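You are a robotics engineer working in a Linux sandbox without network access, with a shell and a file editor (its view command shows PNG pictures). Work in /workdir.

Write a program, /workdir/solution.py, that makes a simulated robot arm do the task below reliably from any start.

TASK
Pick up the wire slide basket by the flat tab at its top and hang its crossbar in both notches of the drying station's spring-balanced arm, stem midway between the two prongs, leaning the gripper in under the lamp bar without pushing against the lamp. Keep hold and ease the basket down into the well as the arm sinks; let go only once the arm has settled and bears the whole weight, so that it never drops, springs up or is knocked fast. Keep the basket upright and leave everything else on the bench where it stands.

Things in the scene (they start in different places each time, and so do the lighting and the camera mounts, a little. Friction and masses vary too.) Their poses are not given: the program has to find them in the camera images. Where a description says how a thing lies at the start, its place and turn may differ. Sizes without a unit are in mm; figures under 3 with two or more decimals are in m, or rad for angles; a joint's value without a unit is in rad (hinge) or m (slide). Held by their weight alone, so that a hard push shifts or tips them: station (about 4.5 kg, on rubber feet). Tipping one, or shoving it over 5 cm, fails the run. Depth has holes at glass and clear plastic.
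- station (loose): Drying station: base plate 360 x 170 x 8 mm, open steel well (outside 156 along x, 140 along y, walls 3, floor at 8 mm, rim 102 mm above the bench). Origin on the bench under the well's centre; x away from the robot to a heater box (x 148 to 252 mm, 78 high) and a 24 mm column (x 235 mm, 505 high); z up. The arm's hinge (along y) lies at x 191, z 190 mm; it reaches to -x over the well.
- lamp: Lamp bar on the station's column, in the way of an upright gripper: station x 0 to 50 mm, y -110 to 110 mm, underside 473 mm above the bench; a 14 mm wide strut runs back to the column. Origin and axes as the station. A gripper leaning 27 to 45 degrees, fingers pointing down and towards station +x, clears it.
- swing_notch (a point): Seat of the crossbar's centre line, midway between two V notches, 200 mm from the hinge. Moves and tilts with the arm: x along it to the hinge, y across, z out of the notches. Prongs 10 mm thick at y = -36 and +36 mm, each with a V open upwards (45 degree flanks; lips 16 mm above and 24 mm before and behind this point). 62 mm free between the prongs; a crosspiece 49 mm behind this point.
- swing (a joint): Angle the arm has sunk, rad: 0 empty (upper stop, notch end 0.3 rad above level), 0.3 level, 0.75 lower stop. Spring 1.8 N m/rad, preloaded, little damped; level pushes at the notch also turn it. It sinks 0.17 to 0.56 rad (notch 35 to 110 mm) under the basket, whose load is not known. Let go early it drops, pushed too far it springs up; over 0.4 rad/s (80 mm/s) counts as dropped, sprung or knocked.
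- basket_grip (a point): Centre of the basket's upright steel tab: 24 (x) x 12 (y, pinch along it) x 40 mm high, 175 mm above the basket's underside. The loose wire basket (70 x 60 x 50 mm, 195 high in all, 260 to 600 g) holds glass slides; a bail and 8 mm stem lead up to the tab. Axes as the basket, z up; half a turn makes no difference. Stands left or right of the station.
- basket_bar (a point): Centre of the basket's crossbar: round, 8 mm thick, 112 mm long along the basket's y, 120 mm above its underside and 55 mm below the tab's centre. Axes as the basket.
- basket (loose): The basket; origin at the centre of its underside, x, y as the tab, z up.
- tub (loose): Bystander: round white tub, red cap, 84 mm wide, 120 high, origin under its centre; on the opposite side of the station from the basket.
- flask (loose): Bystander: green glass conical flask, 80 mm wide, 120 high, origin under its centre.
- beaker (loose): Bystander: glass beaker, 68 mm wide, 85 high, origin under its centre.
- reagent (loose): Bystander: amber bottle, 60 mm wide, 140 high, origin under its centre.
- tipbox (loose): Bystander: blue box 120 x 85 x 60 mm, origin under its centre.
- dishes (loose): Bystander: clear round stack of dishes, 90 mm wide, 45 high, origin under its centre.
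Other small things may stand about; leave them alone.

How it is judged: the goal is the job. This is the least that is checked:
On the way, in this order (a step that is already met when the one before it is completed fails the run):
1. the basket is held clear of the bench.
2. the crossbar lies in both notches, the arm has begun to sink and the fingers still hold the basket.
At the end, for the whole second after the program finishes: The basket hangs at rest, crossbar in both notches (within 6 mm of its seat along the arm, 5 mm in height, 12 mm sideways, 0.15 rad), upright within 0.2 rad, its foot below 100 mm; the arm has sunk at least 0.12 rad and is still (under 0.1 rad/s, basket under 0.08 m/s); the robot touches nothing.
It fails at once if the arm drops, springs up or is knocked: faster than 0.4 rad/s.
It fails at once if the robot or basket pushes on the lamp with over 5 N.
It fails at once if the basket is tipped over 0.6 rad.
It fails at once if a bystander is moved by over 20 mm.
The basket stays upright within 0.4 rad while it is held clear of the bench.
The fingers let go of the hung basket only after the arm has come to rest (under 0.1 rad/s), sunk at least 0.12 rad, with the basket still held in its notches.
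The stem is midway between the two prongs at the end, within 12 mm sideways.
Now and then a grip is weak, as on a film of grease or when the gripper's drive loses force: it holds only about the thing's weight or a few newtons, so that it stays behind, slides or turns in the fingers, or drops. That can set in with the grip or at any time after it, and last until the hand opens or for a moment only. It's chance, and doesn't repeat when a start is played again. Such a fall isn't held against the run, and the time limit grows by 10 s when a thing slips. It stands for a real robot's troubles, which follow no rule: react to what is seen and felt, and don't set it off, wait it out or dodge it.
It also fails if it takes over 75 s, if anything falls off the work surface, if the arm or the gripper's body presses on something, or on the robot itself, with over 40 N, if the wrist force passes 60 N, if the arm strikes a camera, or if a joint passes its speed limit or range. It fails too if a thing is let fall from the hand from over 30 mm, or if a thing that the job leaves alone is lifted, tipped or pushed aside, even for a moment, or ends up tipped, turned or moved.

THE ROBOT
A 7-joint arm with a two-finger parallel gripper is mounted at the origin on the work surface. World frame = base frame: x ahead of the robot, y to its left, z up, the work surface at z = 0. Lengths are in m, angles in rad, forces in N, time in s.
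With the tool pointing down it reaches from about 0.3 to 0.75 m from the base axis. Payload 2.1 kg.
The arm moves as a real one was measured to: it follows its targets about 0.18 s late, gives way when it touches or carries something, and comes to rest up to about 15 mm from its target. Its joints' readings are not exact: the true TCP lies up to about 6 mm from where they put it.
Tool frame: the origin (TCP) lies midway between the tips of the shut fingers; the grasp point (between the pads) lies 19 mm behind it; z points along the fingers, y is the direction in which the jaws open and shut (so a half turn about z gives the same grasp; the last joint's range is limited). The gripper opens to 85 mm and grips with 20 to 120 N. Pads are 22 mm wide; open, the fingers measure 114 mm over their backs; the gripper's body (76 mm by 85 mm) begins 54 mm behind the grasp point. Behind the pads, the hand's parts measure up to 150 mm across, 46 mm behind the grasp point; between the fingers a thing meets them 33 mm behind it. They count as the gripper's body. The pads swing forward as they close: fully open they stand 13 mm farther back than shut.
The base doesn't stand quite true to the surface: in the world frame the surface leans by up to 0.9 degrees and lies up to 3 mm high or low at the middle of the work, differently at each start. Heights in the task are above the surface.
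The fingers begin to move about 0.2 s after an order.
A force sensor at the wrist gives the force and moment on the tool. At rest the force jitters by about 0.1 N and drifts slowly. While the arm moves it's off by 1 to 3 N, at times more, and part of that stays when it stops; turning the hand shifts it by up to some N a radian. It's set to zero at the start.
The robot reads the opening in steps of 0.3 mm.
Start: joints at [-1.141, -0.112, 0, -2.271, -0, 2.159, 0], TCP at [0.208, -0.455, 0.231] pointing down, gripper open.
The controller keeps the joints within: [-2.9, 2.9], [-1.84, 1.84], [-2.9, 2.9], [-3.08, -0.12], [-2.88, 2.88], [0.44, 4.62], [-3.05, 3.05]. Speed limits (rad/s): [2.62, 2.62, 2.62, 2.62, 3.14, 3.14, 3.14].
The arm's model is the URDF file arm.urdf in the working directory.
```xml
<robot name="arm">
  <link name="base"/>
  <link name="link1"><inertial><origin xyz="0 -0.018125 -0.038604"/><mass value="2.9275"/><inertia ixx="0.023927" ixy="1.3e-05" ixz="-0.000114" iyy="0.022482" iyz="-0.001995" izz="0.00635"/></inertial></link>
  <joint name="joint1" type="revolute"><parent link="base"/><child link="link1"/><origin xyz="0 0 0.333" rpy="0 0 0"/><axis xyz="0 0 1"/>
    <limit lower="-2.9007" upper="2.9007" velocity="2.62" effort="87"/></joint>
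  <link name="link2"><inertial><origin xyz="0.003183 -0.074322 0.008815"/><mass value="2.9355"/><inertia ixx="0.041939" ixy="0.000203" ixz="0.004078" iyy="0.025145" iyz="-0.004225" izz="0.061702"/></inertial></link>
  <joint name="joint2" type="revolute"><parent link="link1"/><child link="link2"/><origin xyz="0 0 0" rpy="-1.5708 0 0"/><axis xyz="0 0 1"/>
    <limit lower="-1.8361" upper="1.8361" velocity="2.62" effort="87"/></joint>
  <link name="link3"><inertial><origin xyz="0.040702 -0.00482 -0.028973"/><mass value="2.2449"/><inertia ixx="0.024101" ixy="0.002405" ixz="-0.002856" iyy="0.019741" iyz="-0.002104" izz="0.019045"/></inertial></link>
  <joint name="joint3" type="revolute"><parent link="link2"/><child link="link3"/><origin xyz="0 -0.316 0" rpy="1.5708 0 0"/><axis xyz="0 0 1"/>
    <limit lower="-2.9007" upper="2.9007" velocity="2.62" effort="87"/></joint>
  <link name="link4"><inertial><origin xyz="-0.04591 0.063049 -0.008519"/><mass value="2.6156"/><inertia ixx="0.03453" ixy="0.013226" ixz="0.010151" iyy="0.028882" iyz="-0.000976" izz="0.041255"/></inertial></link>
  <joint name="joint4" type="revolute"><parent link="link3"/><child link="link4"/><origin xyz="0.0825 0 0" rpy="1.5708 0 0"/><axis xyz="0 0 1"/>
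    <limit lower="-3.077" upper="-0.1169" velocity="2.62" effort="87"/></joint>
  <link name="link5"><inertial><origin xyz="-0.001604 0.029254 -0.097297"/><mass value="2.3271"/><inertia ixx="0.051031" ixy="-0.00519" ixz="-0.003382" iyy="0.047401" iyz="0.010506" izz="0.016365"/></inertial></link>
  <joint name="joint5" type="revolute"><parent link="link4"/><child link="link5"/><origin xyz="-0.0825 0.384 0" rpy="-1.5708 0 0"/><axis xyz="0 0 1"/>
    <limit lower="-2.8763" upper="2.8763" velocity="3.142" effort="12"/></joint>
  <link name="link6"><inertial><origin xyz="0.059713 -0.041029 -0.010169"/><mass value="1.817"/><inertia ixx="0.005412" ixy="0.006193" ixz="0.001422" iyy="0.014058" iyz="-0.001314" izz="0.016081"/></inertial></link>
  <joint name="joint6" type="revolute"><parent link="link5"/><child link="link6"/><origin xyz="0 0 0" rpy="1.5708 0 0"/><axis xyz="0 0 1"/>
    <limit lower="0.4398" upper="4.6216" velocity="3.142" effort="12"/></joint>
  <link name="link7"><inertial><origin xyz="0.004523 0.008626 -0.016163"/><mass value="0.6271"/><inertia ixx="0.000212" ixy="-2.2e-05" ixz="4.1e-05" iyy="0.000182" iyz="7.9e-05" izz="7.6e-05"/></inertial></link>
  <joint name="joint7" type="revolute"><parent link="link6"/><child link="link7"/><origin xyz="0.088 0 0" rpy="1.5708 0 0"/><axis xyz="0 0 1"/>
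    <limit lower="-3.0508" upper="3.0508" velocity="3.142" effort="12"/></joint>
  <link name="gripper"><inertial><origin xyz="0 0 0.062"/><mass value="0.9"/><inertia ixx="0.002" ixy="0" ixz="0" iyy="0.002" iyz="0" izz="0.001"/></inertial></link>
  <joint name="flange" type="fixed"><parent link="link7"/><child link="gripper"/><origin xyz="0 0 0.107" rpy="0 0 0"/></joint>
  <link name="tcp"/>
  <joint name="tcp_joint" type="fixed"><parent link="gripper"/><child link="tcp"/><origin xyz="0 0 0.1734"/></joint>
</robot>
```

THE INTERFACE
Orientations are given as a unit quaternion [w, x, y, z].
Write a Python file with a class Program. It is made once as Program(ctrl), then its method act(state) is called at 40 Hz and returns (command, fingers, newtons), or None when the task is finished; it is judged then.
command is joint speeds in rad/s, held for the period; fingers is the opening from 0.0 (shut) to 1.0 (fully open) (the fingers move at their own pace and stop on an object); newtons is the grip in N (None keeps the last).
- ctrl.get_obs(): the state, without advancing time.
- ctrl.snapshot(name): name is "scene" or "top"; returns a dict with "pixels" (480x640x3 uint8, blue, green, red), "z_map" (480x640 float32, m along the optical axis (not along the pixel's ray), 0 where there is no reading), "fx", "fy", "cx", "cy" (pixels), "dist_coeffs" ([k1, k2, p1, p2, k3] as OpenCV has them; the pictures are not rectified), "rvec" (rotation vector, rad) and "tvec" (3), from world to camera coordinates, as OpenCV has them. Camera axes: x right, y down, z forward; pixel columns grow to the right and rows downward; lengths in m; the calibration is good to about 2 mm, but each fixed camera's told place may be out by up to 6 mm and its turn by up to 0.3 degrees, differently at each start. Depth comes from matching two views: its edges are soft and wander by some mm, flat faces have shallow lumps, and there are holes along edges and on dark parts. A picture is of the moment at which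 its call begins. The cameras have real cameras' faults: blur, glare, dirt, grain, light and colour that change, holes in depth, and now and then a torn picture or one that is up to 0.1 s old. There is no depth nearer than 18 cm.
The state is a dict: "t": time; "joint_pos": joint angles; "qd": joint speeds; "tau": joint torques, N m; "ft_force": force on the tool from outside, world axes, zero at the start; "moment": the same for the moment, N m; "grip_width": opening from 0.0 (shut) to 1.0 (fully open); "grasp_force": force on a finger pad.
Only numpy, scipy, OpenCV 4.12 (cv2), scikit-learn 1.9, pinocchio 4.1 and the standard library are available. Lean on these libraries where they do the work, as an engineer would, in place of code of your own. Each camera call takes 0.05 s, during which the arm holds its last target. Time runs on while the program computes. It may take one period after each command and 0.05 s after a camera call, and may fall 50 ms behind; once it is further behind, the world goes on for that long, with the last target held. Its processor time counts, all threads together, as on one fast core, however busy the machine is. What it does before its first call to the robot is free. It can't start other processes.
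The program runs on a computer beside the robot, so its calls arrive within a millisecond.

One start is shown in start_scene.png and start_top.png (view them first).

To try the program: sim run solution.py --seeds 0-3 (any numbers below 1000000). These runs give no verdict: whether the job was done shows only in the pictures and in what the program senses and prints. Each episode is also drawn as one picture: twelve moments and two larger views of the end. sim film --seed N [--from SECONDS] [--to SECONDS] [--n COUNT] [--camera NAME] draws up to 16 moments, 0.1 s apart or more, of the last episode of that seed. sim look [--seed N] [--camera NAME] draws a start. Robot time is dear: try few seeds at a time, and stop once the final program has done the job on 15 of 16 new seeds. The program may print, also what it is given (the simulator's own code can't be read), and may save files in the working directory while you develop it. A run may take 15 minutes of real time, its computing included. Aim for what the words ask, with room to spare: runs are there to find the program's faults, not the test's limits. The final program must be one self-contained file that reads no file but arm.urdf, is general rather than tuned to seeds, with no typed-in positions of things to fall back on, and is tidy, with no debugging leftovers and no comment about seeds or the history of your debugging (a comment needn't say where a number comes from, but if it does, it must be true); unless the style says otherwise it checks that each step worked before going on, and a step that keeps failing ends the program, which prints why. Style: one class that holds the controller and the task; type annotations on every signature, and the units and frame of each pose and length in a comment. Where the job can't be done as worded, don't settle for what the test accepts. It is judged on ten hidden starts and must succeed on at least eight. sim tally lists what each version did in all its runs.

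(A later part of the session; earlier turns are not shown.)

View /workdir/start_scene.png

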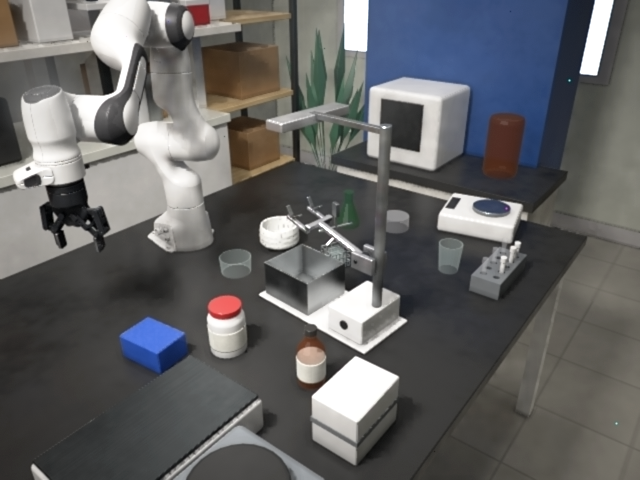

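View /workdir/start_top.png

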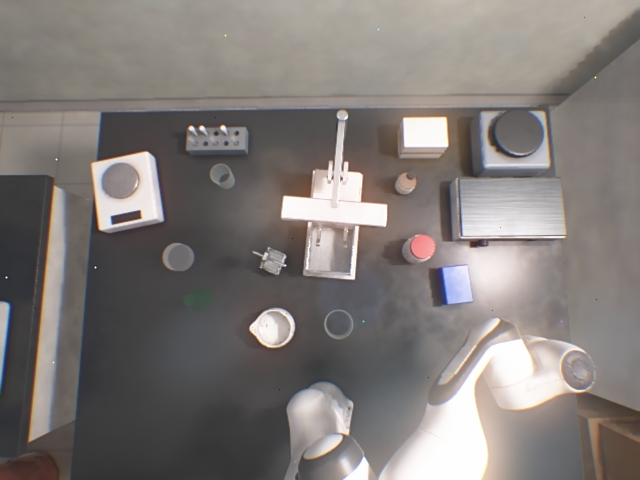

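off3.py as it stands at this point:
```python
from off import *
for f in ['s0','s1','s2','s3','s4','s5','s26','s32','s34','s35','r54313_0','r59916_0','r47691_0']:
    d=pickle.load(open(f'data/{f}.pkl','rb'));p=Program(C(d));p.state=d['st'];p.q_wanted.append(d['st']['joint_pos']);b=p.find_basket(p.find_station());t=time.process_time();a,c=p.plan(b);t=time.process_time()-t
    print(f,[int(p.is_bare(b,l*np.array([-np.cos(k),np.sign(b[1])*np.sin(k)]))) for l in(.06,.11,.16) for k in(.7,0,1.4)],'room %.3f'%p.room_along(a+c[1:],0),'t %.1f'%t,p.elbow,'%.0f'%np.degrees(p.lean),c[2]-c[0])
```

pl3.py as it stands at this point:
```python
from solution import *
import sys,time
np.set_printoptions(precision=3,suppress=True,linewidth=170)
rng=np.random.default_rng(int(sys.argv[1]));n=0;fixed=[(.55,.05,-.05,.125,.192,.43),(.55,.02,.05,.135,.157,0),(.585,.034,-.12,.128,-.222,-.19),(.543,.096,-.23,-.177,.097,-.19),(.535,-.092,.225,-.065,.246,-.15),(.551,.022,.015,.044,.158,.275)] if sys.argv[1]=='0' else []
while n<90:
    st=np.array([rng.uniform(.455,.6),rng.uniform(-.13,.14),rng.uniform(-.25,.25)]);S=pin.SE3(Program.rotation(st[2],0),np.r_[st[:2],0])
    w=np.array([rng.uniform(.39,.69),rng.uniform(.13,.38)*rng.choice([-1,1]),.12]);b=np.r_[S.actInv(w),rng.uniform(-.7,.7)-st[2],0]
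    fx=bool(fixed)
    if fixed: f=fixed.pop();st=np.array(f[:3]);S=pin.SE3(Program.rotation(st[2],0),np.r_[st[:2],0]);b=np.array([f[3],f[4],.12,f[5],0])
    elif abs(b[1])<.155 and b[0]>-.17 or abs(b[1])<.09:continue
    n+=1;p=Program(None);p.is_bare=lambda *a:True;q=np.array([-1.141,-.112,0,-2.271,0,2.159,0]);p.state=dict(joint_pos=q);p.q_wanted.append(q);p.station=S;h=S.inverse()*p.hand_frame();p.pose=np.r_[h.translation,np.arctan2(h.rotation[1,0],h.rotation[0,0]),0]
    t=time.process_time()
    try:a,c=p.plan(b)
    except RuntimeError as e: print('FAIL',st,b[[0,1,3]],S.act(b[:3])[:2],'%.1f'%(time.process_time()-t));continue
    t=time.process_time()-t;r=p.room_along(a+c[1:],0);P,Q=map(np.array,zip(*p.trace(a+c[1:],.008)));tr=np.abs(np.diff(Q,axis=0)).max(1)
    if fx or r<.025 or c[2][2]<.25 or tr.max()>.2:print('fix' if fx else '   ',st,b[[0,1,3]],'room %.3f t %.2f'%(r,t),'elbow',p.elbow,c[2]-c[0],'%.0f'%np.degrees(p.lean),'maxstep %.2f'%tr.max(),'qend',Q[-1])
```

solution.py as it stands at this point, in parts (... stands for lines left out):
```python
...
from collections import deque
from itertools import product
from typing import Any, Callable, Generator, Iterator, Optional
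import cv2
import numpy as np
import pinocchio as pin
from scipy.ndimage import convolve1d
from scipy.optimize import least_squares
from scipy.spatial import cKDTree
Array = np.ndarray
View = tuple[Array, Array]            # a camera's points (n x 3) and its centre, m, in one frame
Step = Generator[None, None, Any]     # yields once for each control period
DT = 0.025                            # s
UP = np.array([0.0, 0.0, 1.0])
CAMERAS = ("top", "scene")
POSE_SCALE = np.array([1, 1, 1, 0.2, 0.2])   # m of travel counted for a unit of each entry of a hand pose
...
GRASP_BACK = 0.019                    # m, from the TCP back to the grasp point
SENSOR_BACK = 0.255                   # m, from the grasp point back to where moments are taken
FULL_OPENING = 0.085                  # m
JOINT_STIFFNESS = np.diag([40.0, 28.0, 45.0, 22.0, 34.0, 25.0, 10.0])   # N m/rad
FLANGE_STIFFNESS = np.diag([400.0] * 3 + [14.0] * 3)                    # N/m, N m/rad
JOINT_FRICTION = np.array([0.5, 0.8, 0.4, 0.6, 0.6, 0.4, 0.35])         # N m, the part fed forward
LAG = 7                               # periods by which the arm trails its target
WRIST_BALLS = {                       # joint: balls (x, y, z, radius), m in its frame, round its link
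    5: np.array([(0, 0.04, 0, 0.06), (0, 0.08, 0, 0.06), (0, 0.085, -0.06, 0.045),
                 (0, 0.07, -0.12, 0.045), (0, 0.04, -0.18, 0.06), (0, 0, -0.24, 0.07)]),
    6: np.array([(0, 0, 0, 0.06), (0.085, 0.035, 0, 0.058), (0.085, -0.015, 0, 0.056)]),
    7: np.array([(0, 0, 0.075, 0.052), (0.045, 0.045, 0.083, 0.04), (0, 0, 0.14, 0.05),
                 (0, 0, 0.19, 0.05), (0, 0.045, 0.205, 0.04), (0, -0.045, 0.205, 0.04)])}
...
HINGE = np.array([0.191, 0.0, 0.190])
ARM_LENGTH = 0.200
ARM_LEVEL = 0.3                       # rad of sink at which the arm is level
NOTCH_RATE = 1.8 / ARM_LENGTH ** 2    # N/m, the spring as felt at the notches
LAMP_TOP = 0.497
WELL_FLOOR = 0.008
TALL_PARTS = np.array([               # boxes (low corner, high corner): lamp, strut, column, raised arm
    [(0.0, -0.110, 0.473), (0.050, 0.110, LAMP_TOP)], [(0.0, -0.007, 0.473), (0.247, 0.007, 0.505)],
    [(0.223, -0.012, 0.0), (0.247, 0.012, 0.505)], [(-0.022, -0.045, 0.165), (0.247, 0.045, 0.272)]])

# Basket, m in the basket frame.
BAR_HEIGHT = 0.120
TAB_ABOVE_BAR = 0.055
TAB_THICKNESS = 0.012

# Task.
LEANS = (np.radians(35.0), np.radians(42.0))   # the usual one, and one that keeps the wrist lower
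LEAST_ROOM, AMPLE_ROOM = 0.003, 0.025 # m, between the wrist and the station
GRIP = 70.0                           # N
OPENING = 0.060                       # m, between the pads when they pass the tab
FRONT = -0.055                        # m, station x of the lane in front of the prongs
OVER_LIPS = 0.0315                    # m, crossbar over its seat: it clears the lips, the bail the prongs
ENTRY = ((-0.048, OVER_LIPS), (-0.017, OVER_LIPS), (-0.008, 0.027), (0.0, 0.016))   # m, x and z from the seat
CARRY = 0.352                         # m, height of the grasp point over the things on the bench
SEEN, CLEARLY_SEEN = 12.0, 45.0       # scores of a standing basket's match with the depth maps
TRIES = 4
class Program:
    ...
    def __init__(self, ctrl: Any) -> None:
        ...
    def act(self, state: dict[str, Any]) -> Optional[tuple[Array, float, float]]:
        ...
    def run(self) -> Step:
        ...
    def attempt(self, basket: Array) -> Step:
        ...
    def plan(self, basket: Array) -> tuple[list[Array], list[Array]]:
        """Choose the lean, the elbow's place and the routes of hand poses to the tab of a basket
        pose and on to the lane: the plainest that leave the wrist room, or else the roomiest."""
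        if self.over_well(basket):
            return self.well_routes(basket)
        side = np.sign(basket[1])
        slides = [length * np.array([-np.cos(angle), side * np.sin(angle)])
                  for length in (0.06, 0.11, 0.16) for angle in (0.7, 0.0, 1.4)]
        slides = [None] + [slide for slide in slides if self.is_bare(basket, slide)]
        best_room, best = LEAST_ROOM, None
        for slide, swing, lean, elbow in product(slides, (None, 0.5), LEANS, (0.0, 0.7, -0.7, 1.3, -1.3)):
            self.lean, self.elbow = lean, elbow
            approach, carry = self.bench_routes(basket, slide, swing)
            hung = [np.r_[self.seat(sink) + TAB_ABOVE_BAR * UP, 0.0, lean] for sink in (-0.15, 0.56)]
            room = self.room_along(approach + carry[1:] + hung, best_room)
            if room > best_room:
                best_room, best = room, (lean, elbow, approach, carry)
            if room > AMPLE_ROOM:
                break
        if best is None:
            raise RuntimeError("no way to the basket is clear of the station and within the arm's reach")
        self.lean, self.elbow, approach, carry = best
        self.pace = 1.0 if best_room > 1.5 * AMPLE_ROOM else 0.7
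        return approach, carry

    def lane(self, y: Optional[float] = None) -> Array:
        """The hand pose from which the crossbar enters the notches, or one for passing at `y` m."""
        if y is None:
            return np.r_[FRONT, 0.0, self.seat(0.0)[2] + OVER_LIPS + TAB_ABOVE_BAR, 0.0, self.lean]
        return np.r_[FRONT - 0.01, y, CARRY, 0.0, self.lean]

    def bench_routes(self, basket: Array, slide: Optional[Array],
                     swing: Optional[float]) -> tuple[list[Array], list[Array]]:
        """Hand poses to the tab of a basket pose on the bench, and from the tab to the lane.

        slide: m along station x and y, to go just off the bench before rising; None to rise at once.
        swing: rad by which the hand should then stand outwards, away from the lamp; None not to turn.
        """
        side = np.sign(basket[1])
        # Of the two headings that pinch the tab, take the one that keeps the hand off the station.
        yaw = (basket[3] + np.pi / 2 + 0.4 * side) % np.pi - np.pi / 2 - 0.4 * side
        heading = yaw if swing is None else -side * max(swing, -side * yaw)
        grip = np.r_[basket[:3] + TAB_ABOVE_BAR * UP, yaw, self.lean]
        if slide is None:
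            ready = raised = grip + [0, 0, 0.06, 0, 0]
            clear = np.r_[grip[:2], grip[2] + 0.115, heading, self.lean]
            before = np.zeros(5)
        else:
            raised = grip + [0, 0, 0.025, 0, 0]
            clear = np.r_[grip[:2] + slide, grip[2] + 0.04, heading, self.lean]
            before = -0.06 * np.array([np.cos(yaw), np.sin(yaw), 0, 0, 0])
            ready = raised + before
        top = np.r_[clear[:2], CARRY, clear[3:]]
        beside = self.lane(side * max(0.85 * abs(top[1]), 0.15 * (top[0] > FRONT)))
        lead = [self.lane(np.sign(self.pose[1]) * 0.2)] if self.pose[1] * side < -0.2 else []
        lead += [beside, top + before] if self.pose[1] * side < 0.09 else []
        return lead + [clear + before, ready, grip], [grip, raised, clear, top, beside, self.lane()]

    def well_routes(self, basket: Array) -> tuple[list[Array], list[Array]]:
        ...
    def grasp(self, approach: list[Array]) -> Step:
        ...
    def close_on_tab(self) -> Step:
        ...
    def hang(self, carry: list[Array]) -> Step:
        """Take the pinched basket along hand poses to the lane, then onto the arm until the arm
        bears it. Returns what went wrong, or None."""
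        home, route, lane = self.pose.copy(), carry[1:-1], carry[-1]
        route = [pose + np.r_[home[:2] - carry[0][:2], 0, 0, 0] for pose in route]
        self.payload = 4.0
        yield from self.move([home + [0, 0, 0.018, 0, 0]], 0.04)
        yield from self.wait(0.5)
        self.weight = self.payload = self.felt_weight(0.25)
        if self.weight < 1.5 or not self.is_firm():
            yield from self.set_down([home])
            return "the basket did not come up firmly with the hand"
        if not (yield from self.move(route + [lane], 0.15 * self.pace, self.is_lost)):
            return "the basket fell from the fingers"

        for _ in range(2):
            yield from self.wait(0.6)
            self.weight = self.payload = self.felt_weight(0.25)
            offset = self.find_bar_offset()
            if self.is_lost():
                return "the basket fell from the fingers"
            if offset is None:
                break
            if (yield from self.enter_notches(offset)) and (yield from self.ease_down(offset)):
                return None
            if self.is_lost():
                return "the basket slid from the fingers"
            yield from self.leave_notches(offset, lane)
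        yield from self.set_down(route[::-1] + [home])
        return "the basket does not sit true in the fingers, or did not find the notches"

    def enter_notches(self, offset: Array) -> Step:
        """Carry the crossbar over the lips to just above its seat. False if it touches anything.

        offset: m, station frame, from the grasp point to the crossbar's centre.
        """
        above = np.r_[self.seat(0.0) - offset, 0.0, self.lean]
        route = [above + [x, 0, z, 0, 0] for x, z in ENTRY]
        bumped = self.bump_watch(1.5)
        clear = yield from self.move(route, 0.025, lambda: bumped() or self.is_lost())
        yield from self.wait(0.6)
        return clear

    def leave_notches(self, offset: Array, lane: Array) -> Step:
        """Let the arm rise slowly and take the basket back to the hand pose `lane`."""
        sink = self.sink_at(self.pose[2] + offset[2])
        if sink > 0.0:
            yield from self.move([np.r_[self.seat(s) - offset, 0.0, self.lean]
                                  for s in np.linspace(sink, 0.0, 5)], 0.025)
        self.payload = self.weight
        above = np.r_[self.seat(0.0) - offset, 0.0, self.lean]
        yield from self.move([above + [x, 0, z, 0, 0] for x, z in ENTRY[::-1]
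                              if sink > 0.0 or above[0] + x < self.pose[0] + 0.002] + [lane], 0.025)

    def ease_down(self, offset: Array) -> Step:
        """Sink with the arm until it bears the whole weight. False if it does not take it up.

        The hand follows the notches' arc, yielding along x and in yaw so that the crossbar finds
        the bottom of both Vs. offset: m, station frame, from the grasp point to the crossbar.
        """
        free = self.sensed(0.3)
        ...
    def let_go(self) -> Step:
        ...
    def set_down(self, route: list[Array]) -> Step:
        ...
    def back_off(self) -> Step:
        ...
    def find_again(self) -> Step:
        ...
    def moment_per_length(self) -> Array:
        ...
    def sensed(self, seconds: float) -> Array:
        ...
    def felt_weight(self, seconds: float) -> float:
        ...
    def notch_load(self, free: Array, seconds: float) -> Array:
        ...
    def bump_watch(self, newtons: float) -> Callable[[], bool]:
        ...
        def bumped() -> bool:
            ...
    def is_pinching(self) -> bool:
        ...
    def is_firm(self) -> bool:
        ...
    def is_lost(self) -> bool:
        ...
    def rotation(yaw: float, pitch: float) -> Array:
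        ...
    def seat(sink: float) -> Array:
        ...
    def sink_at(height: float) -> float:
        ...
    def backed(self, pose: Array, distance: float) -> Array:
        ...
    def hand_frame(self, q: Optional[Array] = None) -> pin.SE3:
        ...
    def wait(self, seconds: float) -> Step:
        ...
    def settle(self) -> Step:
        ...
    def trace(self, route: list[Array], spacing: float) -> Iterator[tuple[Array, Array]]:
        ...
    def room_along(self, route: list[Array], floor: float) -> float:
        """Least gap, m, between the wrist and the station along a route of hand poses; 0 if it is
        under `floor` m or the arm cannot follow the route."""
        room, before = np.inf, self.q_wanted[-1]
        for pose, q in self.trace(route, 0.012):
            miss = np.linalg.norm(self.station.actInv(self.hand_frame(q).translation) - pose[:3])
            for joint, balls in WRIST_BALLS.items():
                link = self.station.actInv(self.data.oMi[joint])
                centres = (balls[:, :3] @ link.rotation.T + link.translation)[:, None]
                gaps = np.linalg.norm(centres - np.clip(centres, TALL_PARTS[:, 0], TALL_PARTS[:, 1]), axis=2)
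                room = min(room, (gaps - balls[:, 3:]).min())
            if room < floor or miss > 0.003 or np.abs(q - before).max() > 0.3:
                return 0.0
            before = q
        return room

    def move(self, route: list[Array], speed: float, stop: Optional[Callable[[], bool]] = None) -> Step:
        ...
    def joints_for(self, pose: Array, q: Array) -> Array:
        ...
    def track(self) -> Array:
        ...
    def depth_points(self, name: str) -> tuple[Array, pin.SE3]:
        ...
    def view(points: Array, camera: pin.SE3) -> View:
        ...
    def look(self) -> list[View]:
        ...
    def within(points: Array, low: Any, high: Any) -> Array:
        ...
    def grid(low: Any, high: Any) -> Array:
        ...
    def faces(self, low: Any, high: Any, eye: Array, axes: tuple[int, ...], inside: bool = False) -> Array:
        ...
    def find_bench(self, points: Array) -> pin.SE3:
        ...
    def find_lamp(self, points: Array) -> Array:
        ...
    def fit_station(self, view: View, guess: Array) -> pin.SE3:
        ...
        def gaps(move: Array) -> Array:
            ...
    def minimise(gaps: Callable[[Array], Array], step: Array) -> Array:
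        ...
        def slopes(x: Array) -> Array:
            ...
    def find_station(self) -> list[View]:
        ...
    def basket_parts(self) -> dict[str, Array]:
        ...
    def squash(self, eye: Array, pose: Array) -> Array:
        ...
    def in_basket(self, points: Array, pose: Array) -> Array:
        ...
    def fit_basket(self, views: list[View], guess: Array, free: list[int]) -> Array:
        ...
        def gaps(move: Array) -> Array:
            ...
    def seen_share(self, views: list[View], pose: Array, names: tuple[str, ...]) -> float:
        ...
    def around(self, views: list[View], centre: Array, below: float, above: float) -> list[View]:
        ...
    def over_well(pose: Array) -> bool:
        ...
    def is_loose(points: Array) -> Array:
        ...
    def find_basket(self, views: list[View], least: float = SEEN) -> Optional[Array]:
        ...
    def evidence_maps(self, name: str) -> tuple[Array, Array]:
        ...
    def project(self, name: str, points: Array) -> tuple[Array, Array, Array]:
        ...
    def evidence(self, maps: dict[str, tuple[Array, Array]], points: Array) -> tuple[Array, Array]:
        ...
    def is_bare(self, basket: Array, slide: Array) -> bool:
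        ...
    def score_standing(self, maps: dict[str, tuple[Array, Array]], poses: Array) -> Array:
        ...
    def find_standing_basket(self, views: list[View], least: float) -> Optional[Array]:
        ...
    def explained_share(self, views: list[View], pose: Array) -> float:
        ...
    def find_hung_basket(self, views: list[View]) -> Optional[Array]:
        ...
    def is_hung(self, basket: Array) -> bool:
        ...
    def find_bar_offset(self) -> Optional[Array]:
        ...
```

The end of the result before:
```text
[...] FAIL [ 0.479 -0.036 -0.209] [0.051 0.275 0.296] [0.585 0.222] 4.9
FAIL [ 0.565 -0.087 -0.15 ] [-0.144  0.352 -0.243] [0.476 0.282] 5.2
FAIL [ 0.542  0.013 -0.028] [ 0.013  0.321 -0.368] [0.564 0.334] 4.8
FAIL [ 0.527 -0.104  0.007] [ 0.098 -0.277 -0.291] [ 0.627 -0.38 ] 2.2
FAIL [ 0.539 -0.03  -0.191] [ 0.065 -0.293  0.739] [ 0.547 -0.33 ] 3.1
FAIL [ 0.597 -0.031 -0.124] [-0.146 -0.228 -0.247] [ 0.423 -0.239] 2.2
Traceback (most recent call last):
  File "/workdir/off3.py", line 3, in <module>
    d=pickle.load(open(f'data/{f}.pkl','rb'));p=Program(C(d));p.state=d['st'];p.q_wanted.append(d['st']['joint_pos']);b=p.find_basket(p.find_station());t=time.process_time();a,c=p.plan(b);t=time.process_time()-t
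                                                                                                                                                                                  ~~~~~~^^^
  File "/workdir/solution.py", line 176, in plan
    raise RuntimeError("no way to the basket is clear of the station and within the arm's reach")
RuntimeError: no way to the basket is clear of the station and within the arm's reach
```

```bash
cd /workdir; python - <<'E'
s=open('solution.py').read()
s=s.replace('''            for joint, balls in WRIST_BALLS.items():
''','''            boxes = TALL_PARTS[:-1] if self.over_well(pose) else TALL_PARTS   # the arm is the goal there
            for joint, balls in WRIST_BALLS.items():
''').replace("TALL_PARTS[:, 0], TALL_PARTS[:, 1]","boxes[:, 0], boxes[:, 1]")
open('solution.py','w').write(s)
E
export OMP_NUM_THREADS=1 OPENBLAS_NUM_THREADS=1; python off3.py & python pl3.py 0 > l0.txt & python pl3.py 1 > l1.txt; wait; cat l0.txt l1.txt | cut -c1-150 | head -60
```

```text
s0 [1, 1, 1, 1, 1, 1, 1, 0, 1] room 0.055 t 0.1 0.0 42 [0.    0.    0.115 0.    0.   ]
s1 [1, 1, 1, 1, 1, 0, 0, 1, 0] room 0.060 t 0.1 0.0 42 [0.    0.    0.115 0.    0.   ]
s2 [1, 1, 1, 1, 1, 1, 0, 0, 1] room 0.082 t 0.1 0.0 42 [0.    0.    0.115 0.    0.   ]
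s3 [1, 1, 1, 1, 0, 1, 0, 0, 0] room 0.031 t 0.1 0.0 42 [0.    0.    0.115 0.    0.   ]
s4 [1, 1, 1, 1, 0, 1, 1, 0, 1] room 0.051 t 0.1 0.0 42 [0.    0.    0.115 0.    0.   ]
s5 [1, 1, 1, 1, 1, 1, 1, 1, 1] room 0.082 t 0.1 0.0 42 [0.    0.    0.115 0.    0.   ]
s26 [1, 1, 1, 1, 1, 1, 1, 1, 1] room 0.044 t 0.2 0.0 42 [0.    0.    0.115 0.    0.   ]
s32 [1, 1, 0, 1, 1, 0, 1, 1, 0] room 0.020 t 1.9 1.3 42 [-0.16    0.      0.04   -0.9312  0.    ]
s34 [1, 1, 1, 1, 1, 1, 1, 1, 1] room 0.028 t 0.5 0.0 42 [-0.0459  0.0387  0.04   -0.4912  0.    ]
s35 [1, 1, 1, 0, 0, 1, 0, 0, 1] room 0.082 t 0.2 0.0 42 [0.    0.    0.115 0.    0.   ]
r54313_0 [1, 1, 1, 0, 1, 0, 0, 1, 0] room 0.082 t 0.1 0.0 42 [0.    0.    0.115 0.    0.   ]
r59916_0 [1, 1, 1, 1, 1, 1, 1, 1, 1] room 0.032 t 0.1 0.0 42 [0.    0.    0.115 0.    0.   ]
r47691_0 [1, 1, 1, 1, 1, 1, 0, 1, 0] room 0.034 t 0.3 0.7 42 [ 0.      0.      0.115  -0.5881  0.    ]
fix [0.551 0.022 0.015] [0.044 0.158 0.275] room 0.007 t 2.70 elbow -0.7 [ 0.     0.     0.115 -0.775  0.   ] 35 maxstep 0.19 qend [ 0.903 -0.77  -0.8
fix [ 0.535 -0.092  0.225] [-0.065  0.246 -0.15 ] room 0.082 t 0.11 elbow 0.0 [0.    0.    0.115 0.    0.   ] 42 maxstep 0.07 qend [ 0.189 -0.61  -0.4
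fix [ 0.543  0.096 -0.23 ] [-0.177  0.097 -0.19 ] room 0.082 t 0.11 elbow 0.0 [0.    0.    0.115 0.    0.   ] 42 maxstep 0.05 qend [ 0.173 -0.508  0.0
fix [ 0.585  0.034 -0.12 ] [ 0.128 -0.222 -0.19 ] room 0.033 t 0.08 elbow 0.0 [0.    0.    0.115 0.    0.   ] 42 maxstep 0.04 qend [-0.362 -0.472  0.4
fix [0.55 0.02 0.05] [0.135 0.157 0.   ] room 0.027 t 0.49 elbow 0.0 [-0.046  0.039  0.04  -0.5    0.   ] 42 maxstep 0.11 qend [ 0.11  -0.559 -0.102 -
fix [ 0.55  0.05 -0.05] [0.125 0.192 0.43 ] room 0.021 t 2.77 elbow -1.3 [-0.019  0.108  0.04   0.     0.   ] 42 maxstep 0.15 qend [ 2.644  0.669 -2.4
    [ 0.519  0.128 -0.   ] [-0.001  0.157  0.693] room 0.017 t 2.87 elbow 1.3 [ 0.     0.     0.115 -1.193  0.   ] 35 maxstep 0.07 qend [-0.537 -0.842
FAIL [ 0.459  0.064 -0.242] [0.107 0.226 0.843] [0.617 0.258] 2.5
FAIL [ 0.512  0.106 -0.014] [0.148 0.218 0.595] [0.664 0.321] 3.1
    [ 0.471 -0.02  -0.25 ] [ 0.217 -0.278 -0.256] room 0.064 t 1.17 elbow -0.7 [-0.16  0.    0.04  0.    0.  ] 42 maxstep 0.08 qend [ 0.082 -0.878 -0.
    [ 0.468 -0.015 -0.052] [ 0.001 -0.35  -0.516] room 0.039 t 0.07 elbow 0.0 [0.    0.    0.115 0.    0.   ] 42 maxstep 0.20 qend [-0.313 -0.957  0.4
    [0.568 0.11  0.066] [-0.061  0.157  0.323] room 0.043 t 0.11 elbow 0.0 [0.    0.    0.115 0.    0.   ] 42 maxstep 0.21 qend [ 0.243 -0.45  -0.08  
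    [ 0.544 -0.027  0.033] [ 0.135 -0.215 -0.619] room 0.003 t 1.40 elbow -1.3 [-0.122 -0.103  0.04   0.     0.   ] 42 maxstep 0.12 qend [ 0.28  -0.61
    [ 0.502  0.064 -0.008] [0.186 0.262 0.471] room 0.022 t 3.04 elbow -1.3 [-0.027  0.158  0.04   0.     0.   ] 42 maxstep 0.08 qend [ 2.752  0.862 -
    [0.496 0.067 0.034] [ 0.17   0.169 -0.305] room 0.030 t 0.34 elbow 0.0 [-0.046  0.039  0.04   0.     0.   ] 42 maxstep 0.06 qend [ 0.114 -0.762  0
    [ 0.489  0.046 -0.118] [ 0.188 -0.223  0.36 ] room 0.035 t 0.27 elbow -1.3 [-0.046 -0.039  0.04   0.     0.   ] 42 maxstep 0.06 qend [ 0.267 -0.79
FAIL [ 0.456 -0.051 -0.05 ] [0.215 0.21  0.443] [0.681 0.148] 2.7
    [ 0.514  0.018 -0.236] [ 0.165 -0.251 -0.002] room 0.027 t 0.23 elbow -1.3 [-0.046 -0.039  0.04   0.     0.   ] 42 maxstep 0.11 qend [ 0.297 -0.68
    [ 0.533 -0.055 -0.17 ] [ 0.18  -0.176  0.343] room 0.017 t 1.49 elbow -0.7 [-0.16  0.    0.04  0.    0.  ] 42 maxstep 0.06 qend [-0.099 -0.61  -0.
    [ 0.516  0.05  -0.022] [ 0.044  0.291 -0.167] room 0.082 t 0.13 elbow 0.0 [0.    0.    0.115 0.    0.   ] 42 maxstep 0.36 qend [ 0.348 -0.692 -0.3
    [0.543 0.088 0.065] [-0.07  -0.404 -0.728] room 0.082 t 0.09 elbow -0.7 [0.    0.    0.115 0.    0.   ] 42 maxstep 0.24 qend [ 0.282 -0.557 -0.167
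    [0.57  0.033 0.181] [ 0.084  0.236 -0.478] room 0.074 t 0.13 elbow 0.0 [0.    0.    0.115 0.    0.   ] 42 maxstep 0.25 qend [ 0.469 -0.528 -0.513 
    [ 0.545 -0.062 -0.05 ] [ 0.141 -0.223 -0.558] room 0.005 t 1.43 elbow -0.7 [-0.084 -0.071  0.04   0.     0.   ] 42 maxstep 0.08 qend [-0.033 -0.56
FAIL [ 0.524  0.043 -0.058] [0.151 0.198 0.497] [0.686 0.231] 2.9
    [ 0.5    0.014 -0.068] [ 0.168 -0.184  0.155] room 0.034 t 0.35 elbow -1.3 [-0.06  0.    0.04  0.    0.  ] 42 maxstep 0.06 qend [ 0.265 -0.773 -0.
```

```bash
cd /workdir; python - <<'E'
s=open('solution.py').read()
def rep(a,b):
    global s
    assert s.count(a)==1,a
    s=s.replace(a,b)
rep("LEANS = (np.radians(35.0), np.radians(42.0))   # the usual one, and one that keeps the wrist lower","LEANS = np.radians([37.0, 43.0, 33.0])   # usual; keeps the wrist lower; folds the elbow less")
rep('''        for slide, swing, lean, elbow in product(slides, (None, 0.5), LEANS, (0.0, 0.7, -0.7, 1.3, -1.3)):''',
'''        for skew, slide, swing, lean, elbow in product((0.0, 0.35), slides, (None, 0.5), LEANS, ELBOWS):
            if (skew and best_room > 0.012) or (lean == LEANS[-1] and slide is not None):
                continue''')
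rep("self.bench_routes(basket, slide, swing)","self.bench_routes(basket - [0, 0, 0, side * skew, 0], slide, swing)")
rep('''            hung = [np.r_[self.seat(sink) + TAB_ABOVE_BAR * UP, 0.0, lean] for sink in (-0.15, 0.56)]
            room = self.room_along(approach + carry[1:] + hung, best_room)''','''            lowest = np.r_[self.seat(0.56) + TAB_ABOVE_BAR * UP, 0.0, lean]
            room = self.room_along(approach + carry[1:] + self.entry(-TAB_ABOVE_BAR * UP) + [lowest], best_room)''')
rep('''the plainest that leave the wrist room, or else the roomiest."""''','''the plainest that leave the wrist room, or else the roomiest.

        As a last resort the tab is pinched askew, and the closing fingers turn the basket.
        """''')
rep("LEAST_ROOM, AMPLE","ELBOWS = (0.0, 0.7, -0.7, 1.2, -1.2)  # rad, angles of joint 3 to try\nLEAST_ROOM, AMPLE")
rep("or np.abs(q - before).max() > 0.3:","or np.abs(q - before).max() > 0.3 or abs(q[2]) > 1.7:")
rep('''        above = np.r_[self.seat(0.0) - offset, 0.0, self.lean]
        route = [above + [x, 0, z, 0, 0] for x, z in ENTRY]
''','')
rep("self.move(route, 0.025, lambda","self.move(self.entry(offset), 0.025, lambda")
rep('''        above = np.r_[self.seat(0.0) - offset, 0.0, self.lean]
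        yield from self.move([above + [x, 0, z, 0, 0] for x, z in ENTRY[::-1]
                              if sink > 0.0 or above[0] + x < self.pose[0] + 0.002] + [lane], 0.025)''',
'''        out = [pose for pose in self.entry(offset)[::-1] if sink > 0.0 or pose[0] < self.pose[0] + 0.002]
        yield from self.move(out + [self.lane()], 0.025)''')
rep('''offset: Array, lane: Array) -> Step:
        """Let the arm rise slowly and take the basket back to the hand pose `lane`."""''','''offset: Array) -> Step:
        """Let the arm rise slowly and take the basket back to the lane; `offset` as for `entry`."""''')
rep("self.leave_notches(offset, lane)","self.leave_notches(offset)")
rep('''        """Carry the crossbar over the lips to just above its seat. False if it touches anything.

        offset: m, station frame, from the grasp point to the crossbar's centre.
        """''','''        """Carry the crossbar into the notches; `offset` as for `entry`. False if it touches anything."""''')
rep("    def bench_routes(",'''    def entry(self, offset: Array) -> list[Array]:
        """Hand poses that take the crossbar over the lips to just above its seat.

        offset: m, station frame, from the grasp point to the crossbar's centre.
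        """
        return [np.r_[self.seat(0.0) + [x, 0.0, z] - offset, 0.0, self.lean] for x, z in ENTRY]

    def bench_routes(''')
open('solution.py','w').write(s)
s=open('pl3.py').read()
s=s.replace("'qend',Q[-1])","'skew %.2f'%(c[0][3]-b[3]),'entry %.3f'%p.room_along(a+c[1:]+p.entry(-.055*UP),0))").replace("    if fx or","    LE.append(p.lean)\n    if fx or").replace("while n<90","LE=[]\nwhile n<90")+"print(np.unique(np.degrees(LE),return_counts=True))\n"
open('pl3.py','w').write(s)
E
export OMP_NUM_THREADS=1 OPENBLAS_NUM_THREADS=1; python off3.py & python pl3.py 0 > l0.txt & python pl3.py 1 > l1.txt; wait; cat l0.txt l1.txt | cut -c1-170 | head -60
```

```text
s0 [1, 1, 1, 1, 1, 1, 1, 0, 1] room 0.039 t 0.1 0.0 37 [0.    0.    0.115 0.    0.   ]
s1 [1, 1, 1, 1, 1, 0, 0, 1, 0] room 0.064 t 0.1 0.0 37 [0.    0.    0.115 0.    0.   ]
s2 [1, 1, 1, 1, 1, 1, 0, 0, 1] room 0.052 t 0.0 0.0 37 [0.    0.    0.115 0.    0.   ]
s3 [1, 1, 1, 1, 0, 1, 0, 0, 0] room 0.064 t 0.1 -0.7 37 [0.    0.    0.115 0.    0.   ]
s4 [1, 1, 1, 1, 0, 1, 1, 0, 1] room 0.040 t 0.0 0.0 37 [0.    0.    0.115 0.    0.   ]
s5 [1, 1, 1, 1, 1, 1, 1, 1, 1] room 0.076 t 0.1 -0.7 37 [0.    0.    0.115 0.    0.   ]
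s26 [1, 1, 1, 1, 1, 1, 1, 1, 1] room 0.034 t 0.1 0.0 37 [0.    0.    0.115 0.    0.   ]
s32 [1, 1, 0, 1, 1, 0, 1, 1, 0] room 0.025 t 2.1 0.7 43 [-0.16  0.    0.04  0.    0.  ]
s34 [1, 1, 1, 1, 1, 1, 1, 1, 1] room 0.028 t 2.2 1.2 43 [-0.1224  0.1031  0.04    0.      0.    ]
s35 [1, 1, 1, 0, 0, 1, 0, 0, 1] room 0.076 t 0.1 0.0 37 [0.    0.    0.115 0.    0.   ]
r54313_0 [1, 1, 1, 0, 1, 0, 0, 1, 0] room 0.075 t 0.1 0.0 37 [0.    0.    0.115 0.    0.   ]
r59916_0 [1, 1, 1, 1, 1, 1, 1, 1, 1] room 0.026 t 0.1 0.0 37 [0.    0.    0.115 0.    0.   ]
r47691_0 [1, 1, 1, 1, 1, 1, 0, 1, 0] room 0.037 t 0.3 -0.7 43 [ 0.      0.      0.115  -0.5881  0.    ]
fix [0.551 0.022 0.015] [0.044 0.158 0.275] room 0.019 t 3.18 elbow -0.7 [ 0.     0.     0.115 -0.425  0.   ] 37 maxstep 0.05 skew -0.35 entry 0.019
fix [ 0.535 -0.092  0.225] [-0.065  0.246 -0.15 ] room 0.076 t 0.02 elbow 0.0 [0.    0.    0.115 0.    0.   ] 37 maxstep 0.06 skew -0.00 entry 0.031
fix [ 0.543  0.096 -0.23 ] [-0.177  0.097 -0.19 ] room 0.075 t 0.02 elbow 0.0 [0.    0.    0.115 0.    0.   ] 37 maxstep 0.06 skew -0.00 entry 0.031
fix [ 0.585  0.034 -0.12 ] [ 0.128 -0.222 -0.19 ] room 0.028 t 0.02 elbow 0.0 [0.    0.    0.115 0.    0.   ] 37 maxstep 0.03 skew 0.00 entry 0.028
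fix [0.55 0.02 0.05] [0.135 0.157 0.   ] room 0.027 t 0.66 elbow -1.2 [-0.046  0.039  0.04  -0.5    0.   ] 43 maxstep 0.08 skew -0.00 entry 0.027
fix [ 0.55  0.05 -0.05] [0.125 0.192 0.43 ] room 0.024 t 3.03 elbow -1.2 [-0.019  0.108  0.04   0.     0.   ] 43 maxstep 0.15 skew 0.00 entry 0.024
    [ 0.519  0.128 -0.   ] [-0.001  0.157  0.693] room 0.018 t 3.03 elbow 0.0 [ 0.     0.     0.115 -1.193  0.   ] 33 maxstep 0.14 skew -0.00 entry 0.018
    [ 0.459  0.064 -0.242] [0.107 0.226 0.843] room 0.013 t 2.97 elbow -1.2 [-0.046  0.039  0.04   0.     0.   ] 37 maxstep 0.08 skew -0.35 entry 0.013
    [ 0.512  0.106 -0.014] [0.148 0.218 0.595] room 0.018 t 3.34 elbow -0.7 [ 0.     0.     0.115 -0.745  0.   ] 43 maxstep 0.07 skew -0.35 entry 0.018
    [ 0.471 -0.02  -0.25 ] [ 0.217 -0.278 -0.256] room 0.042 t 0.81 elbow 0.7 [-0.019 -0.108  0.04   0.     0.   ] 37 maxstep 0.06 skew 0.00 entry 0.031
    [ 0.544 -0.027  0.033] [ 0.135 -0.215 -0.619] room 0.016 t 1.65 elbow 0.7 [-0.046 -0.039  0.04   0.     0.   ] 37 maxstep 0.06 skew 0.35 entry 0.016
    [ 0.502  0.064 -0.008] [0.186 0.262 0.471] room 0.025 t 0.58 elbow -0.7 [-0.046  0.039  0.04   0.     0.   ] 43 maxstep 0.11 skew -0.00 entry 0.025
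    [0.496 0.067 0.034] [ 0.17   0.169 -0.305] room 0.025 t 0.40 elbow -1.2 [-0.046  0.039  0.04   0.     0.   ] 37 maxstep 0.06 skew 0.00 entry 0.025
    [ 0.489  0.046 -0.118] [ 0.188 -0.223  0.36 ] room 0.025 t 1.47 elbow 0.0 [-0.16  0.    0.04  0.    0.  ] 43 maxstep 0.05 skew 0.00 entry 0.025
    [ 0.456 -0.051 -0.05 ] [0.215 0.21  0.443] room 0.023 t 2.80 elbow 1.2 [ 0.     0.     0.115 -0.593  0.   ] 37 maxstep 0.06 skew -0.35 entry 0.023
(array([33., 37., 43.]), array([ 1, 81,  8]))
    [ 0.514  0.018 -0.236] [ 0.165 -0.251 -0.002] room 0.028 t 0.52 elbow 1.2 [-0.01  -0.059  0.04   0.     0.   ] 37 maxstep 0.07 skew 0.00 entry 0.028
    [ 0.533 -0.055 -0.17 ] [ 0.18  -0.176  0.343] room 0.013 t 1.39 elbow 0.0 [0.    0.    0.115 0.    0.   ] 43 maxstep 0.04 skew 0.35 entry 0.013
    [0.464 0.043 0.176] [ 0.06  -0.253 -0.163] room 0.013 t 1.60 elbow 0.7 [-0.027 -0.158  0.04   0.663  0.   ] 43 maxstep 0.06 skew 0.00 entry 0.013
    [ 0.483  0.087 -0.154] [-0.107  0.244  0.681] room 0.076 t 0.02 elbow 0.0 [0.    0.    0.115 0.    0.   ] 37 maxstep 0.22 skew 0.00 entry 0.031
    [ 0.545 -0.062 -0.05 ] [ 0.141 -0.223 -0.558] room 0.013 t 1.67 elbow 0.7 [-0.046 -0.039  0.04   0.     0.   ] 37 maxstep 0.05 skew 0.35 entry 0.013
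    [ 0.524  0.043 -0.058] [0.151 0.198 0.497] room 0.013 t 3.19 elbow -0.7 [ 0.     0.     0.115 -0.647  0.   ] 43 maxstep 0.07 skew -0.35 entry 0.013
    [ 0.5    0.014 -0.068] [ 0.168 -0.184  0.155] room 0.008 t 2.89 elbow 0.0 [-0.16  0.    0.04  0.    0.  ] 43 maxstep 0.05 skew 0.35 entry 0.008
    [ 0.527 -0.104  0.007] [ 0.098 -0.277 -0.291] room 0.031 t 0.24 elbow 0.7 [-0.046 -0.039  0.04   0.     0.   ] 37 maxstep 0.05 skew -0.00 entry 0.031
(array([37., 43.]), array([84,  6]))
```

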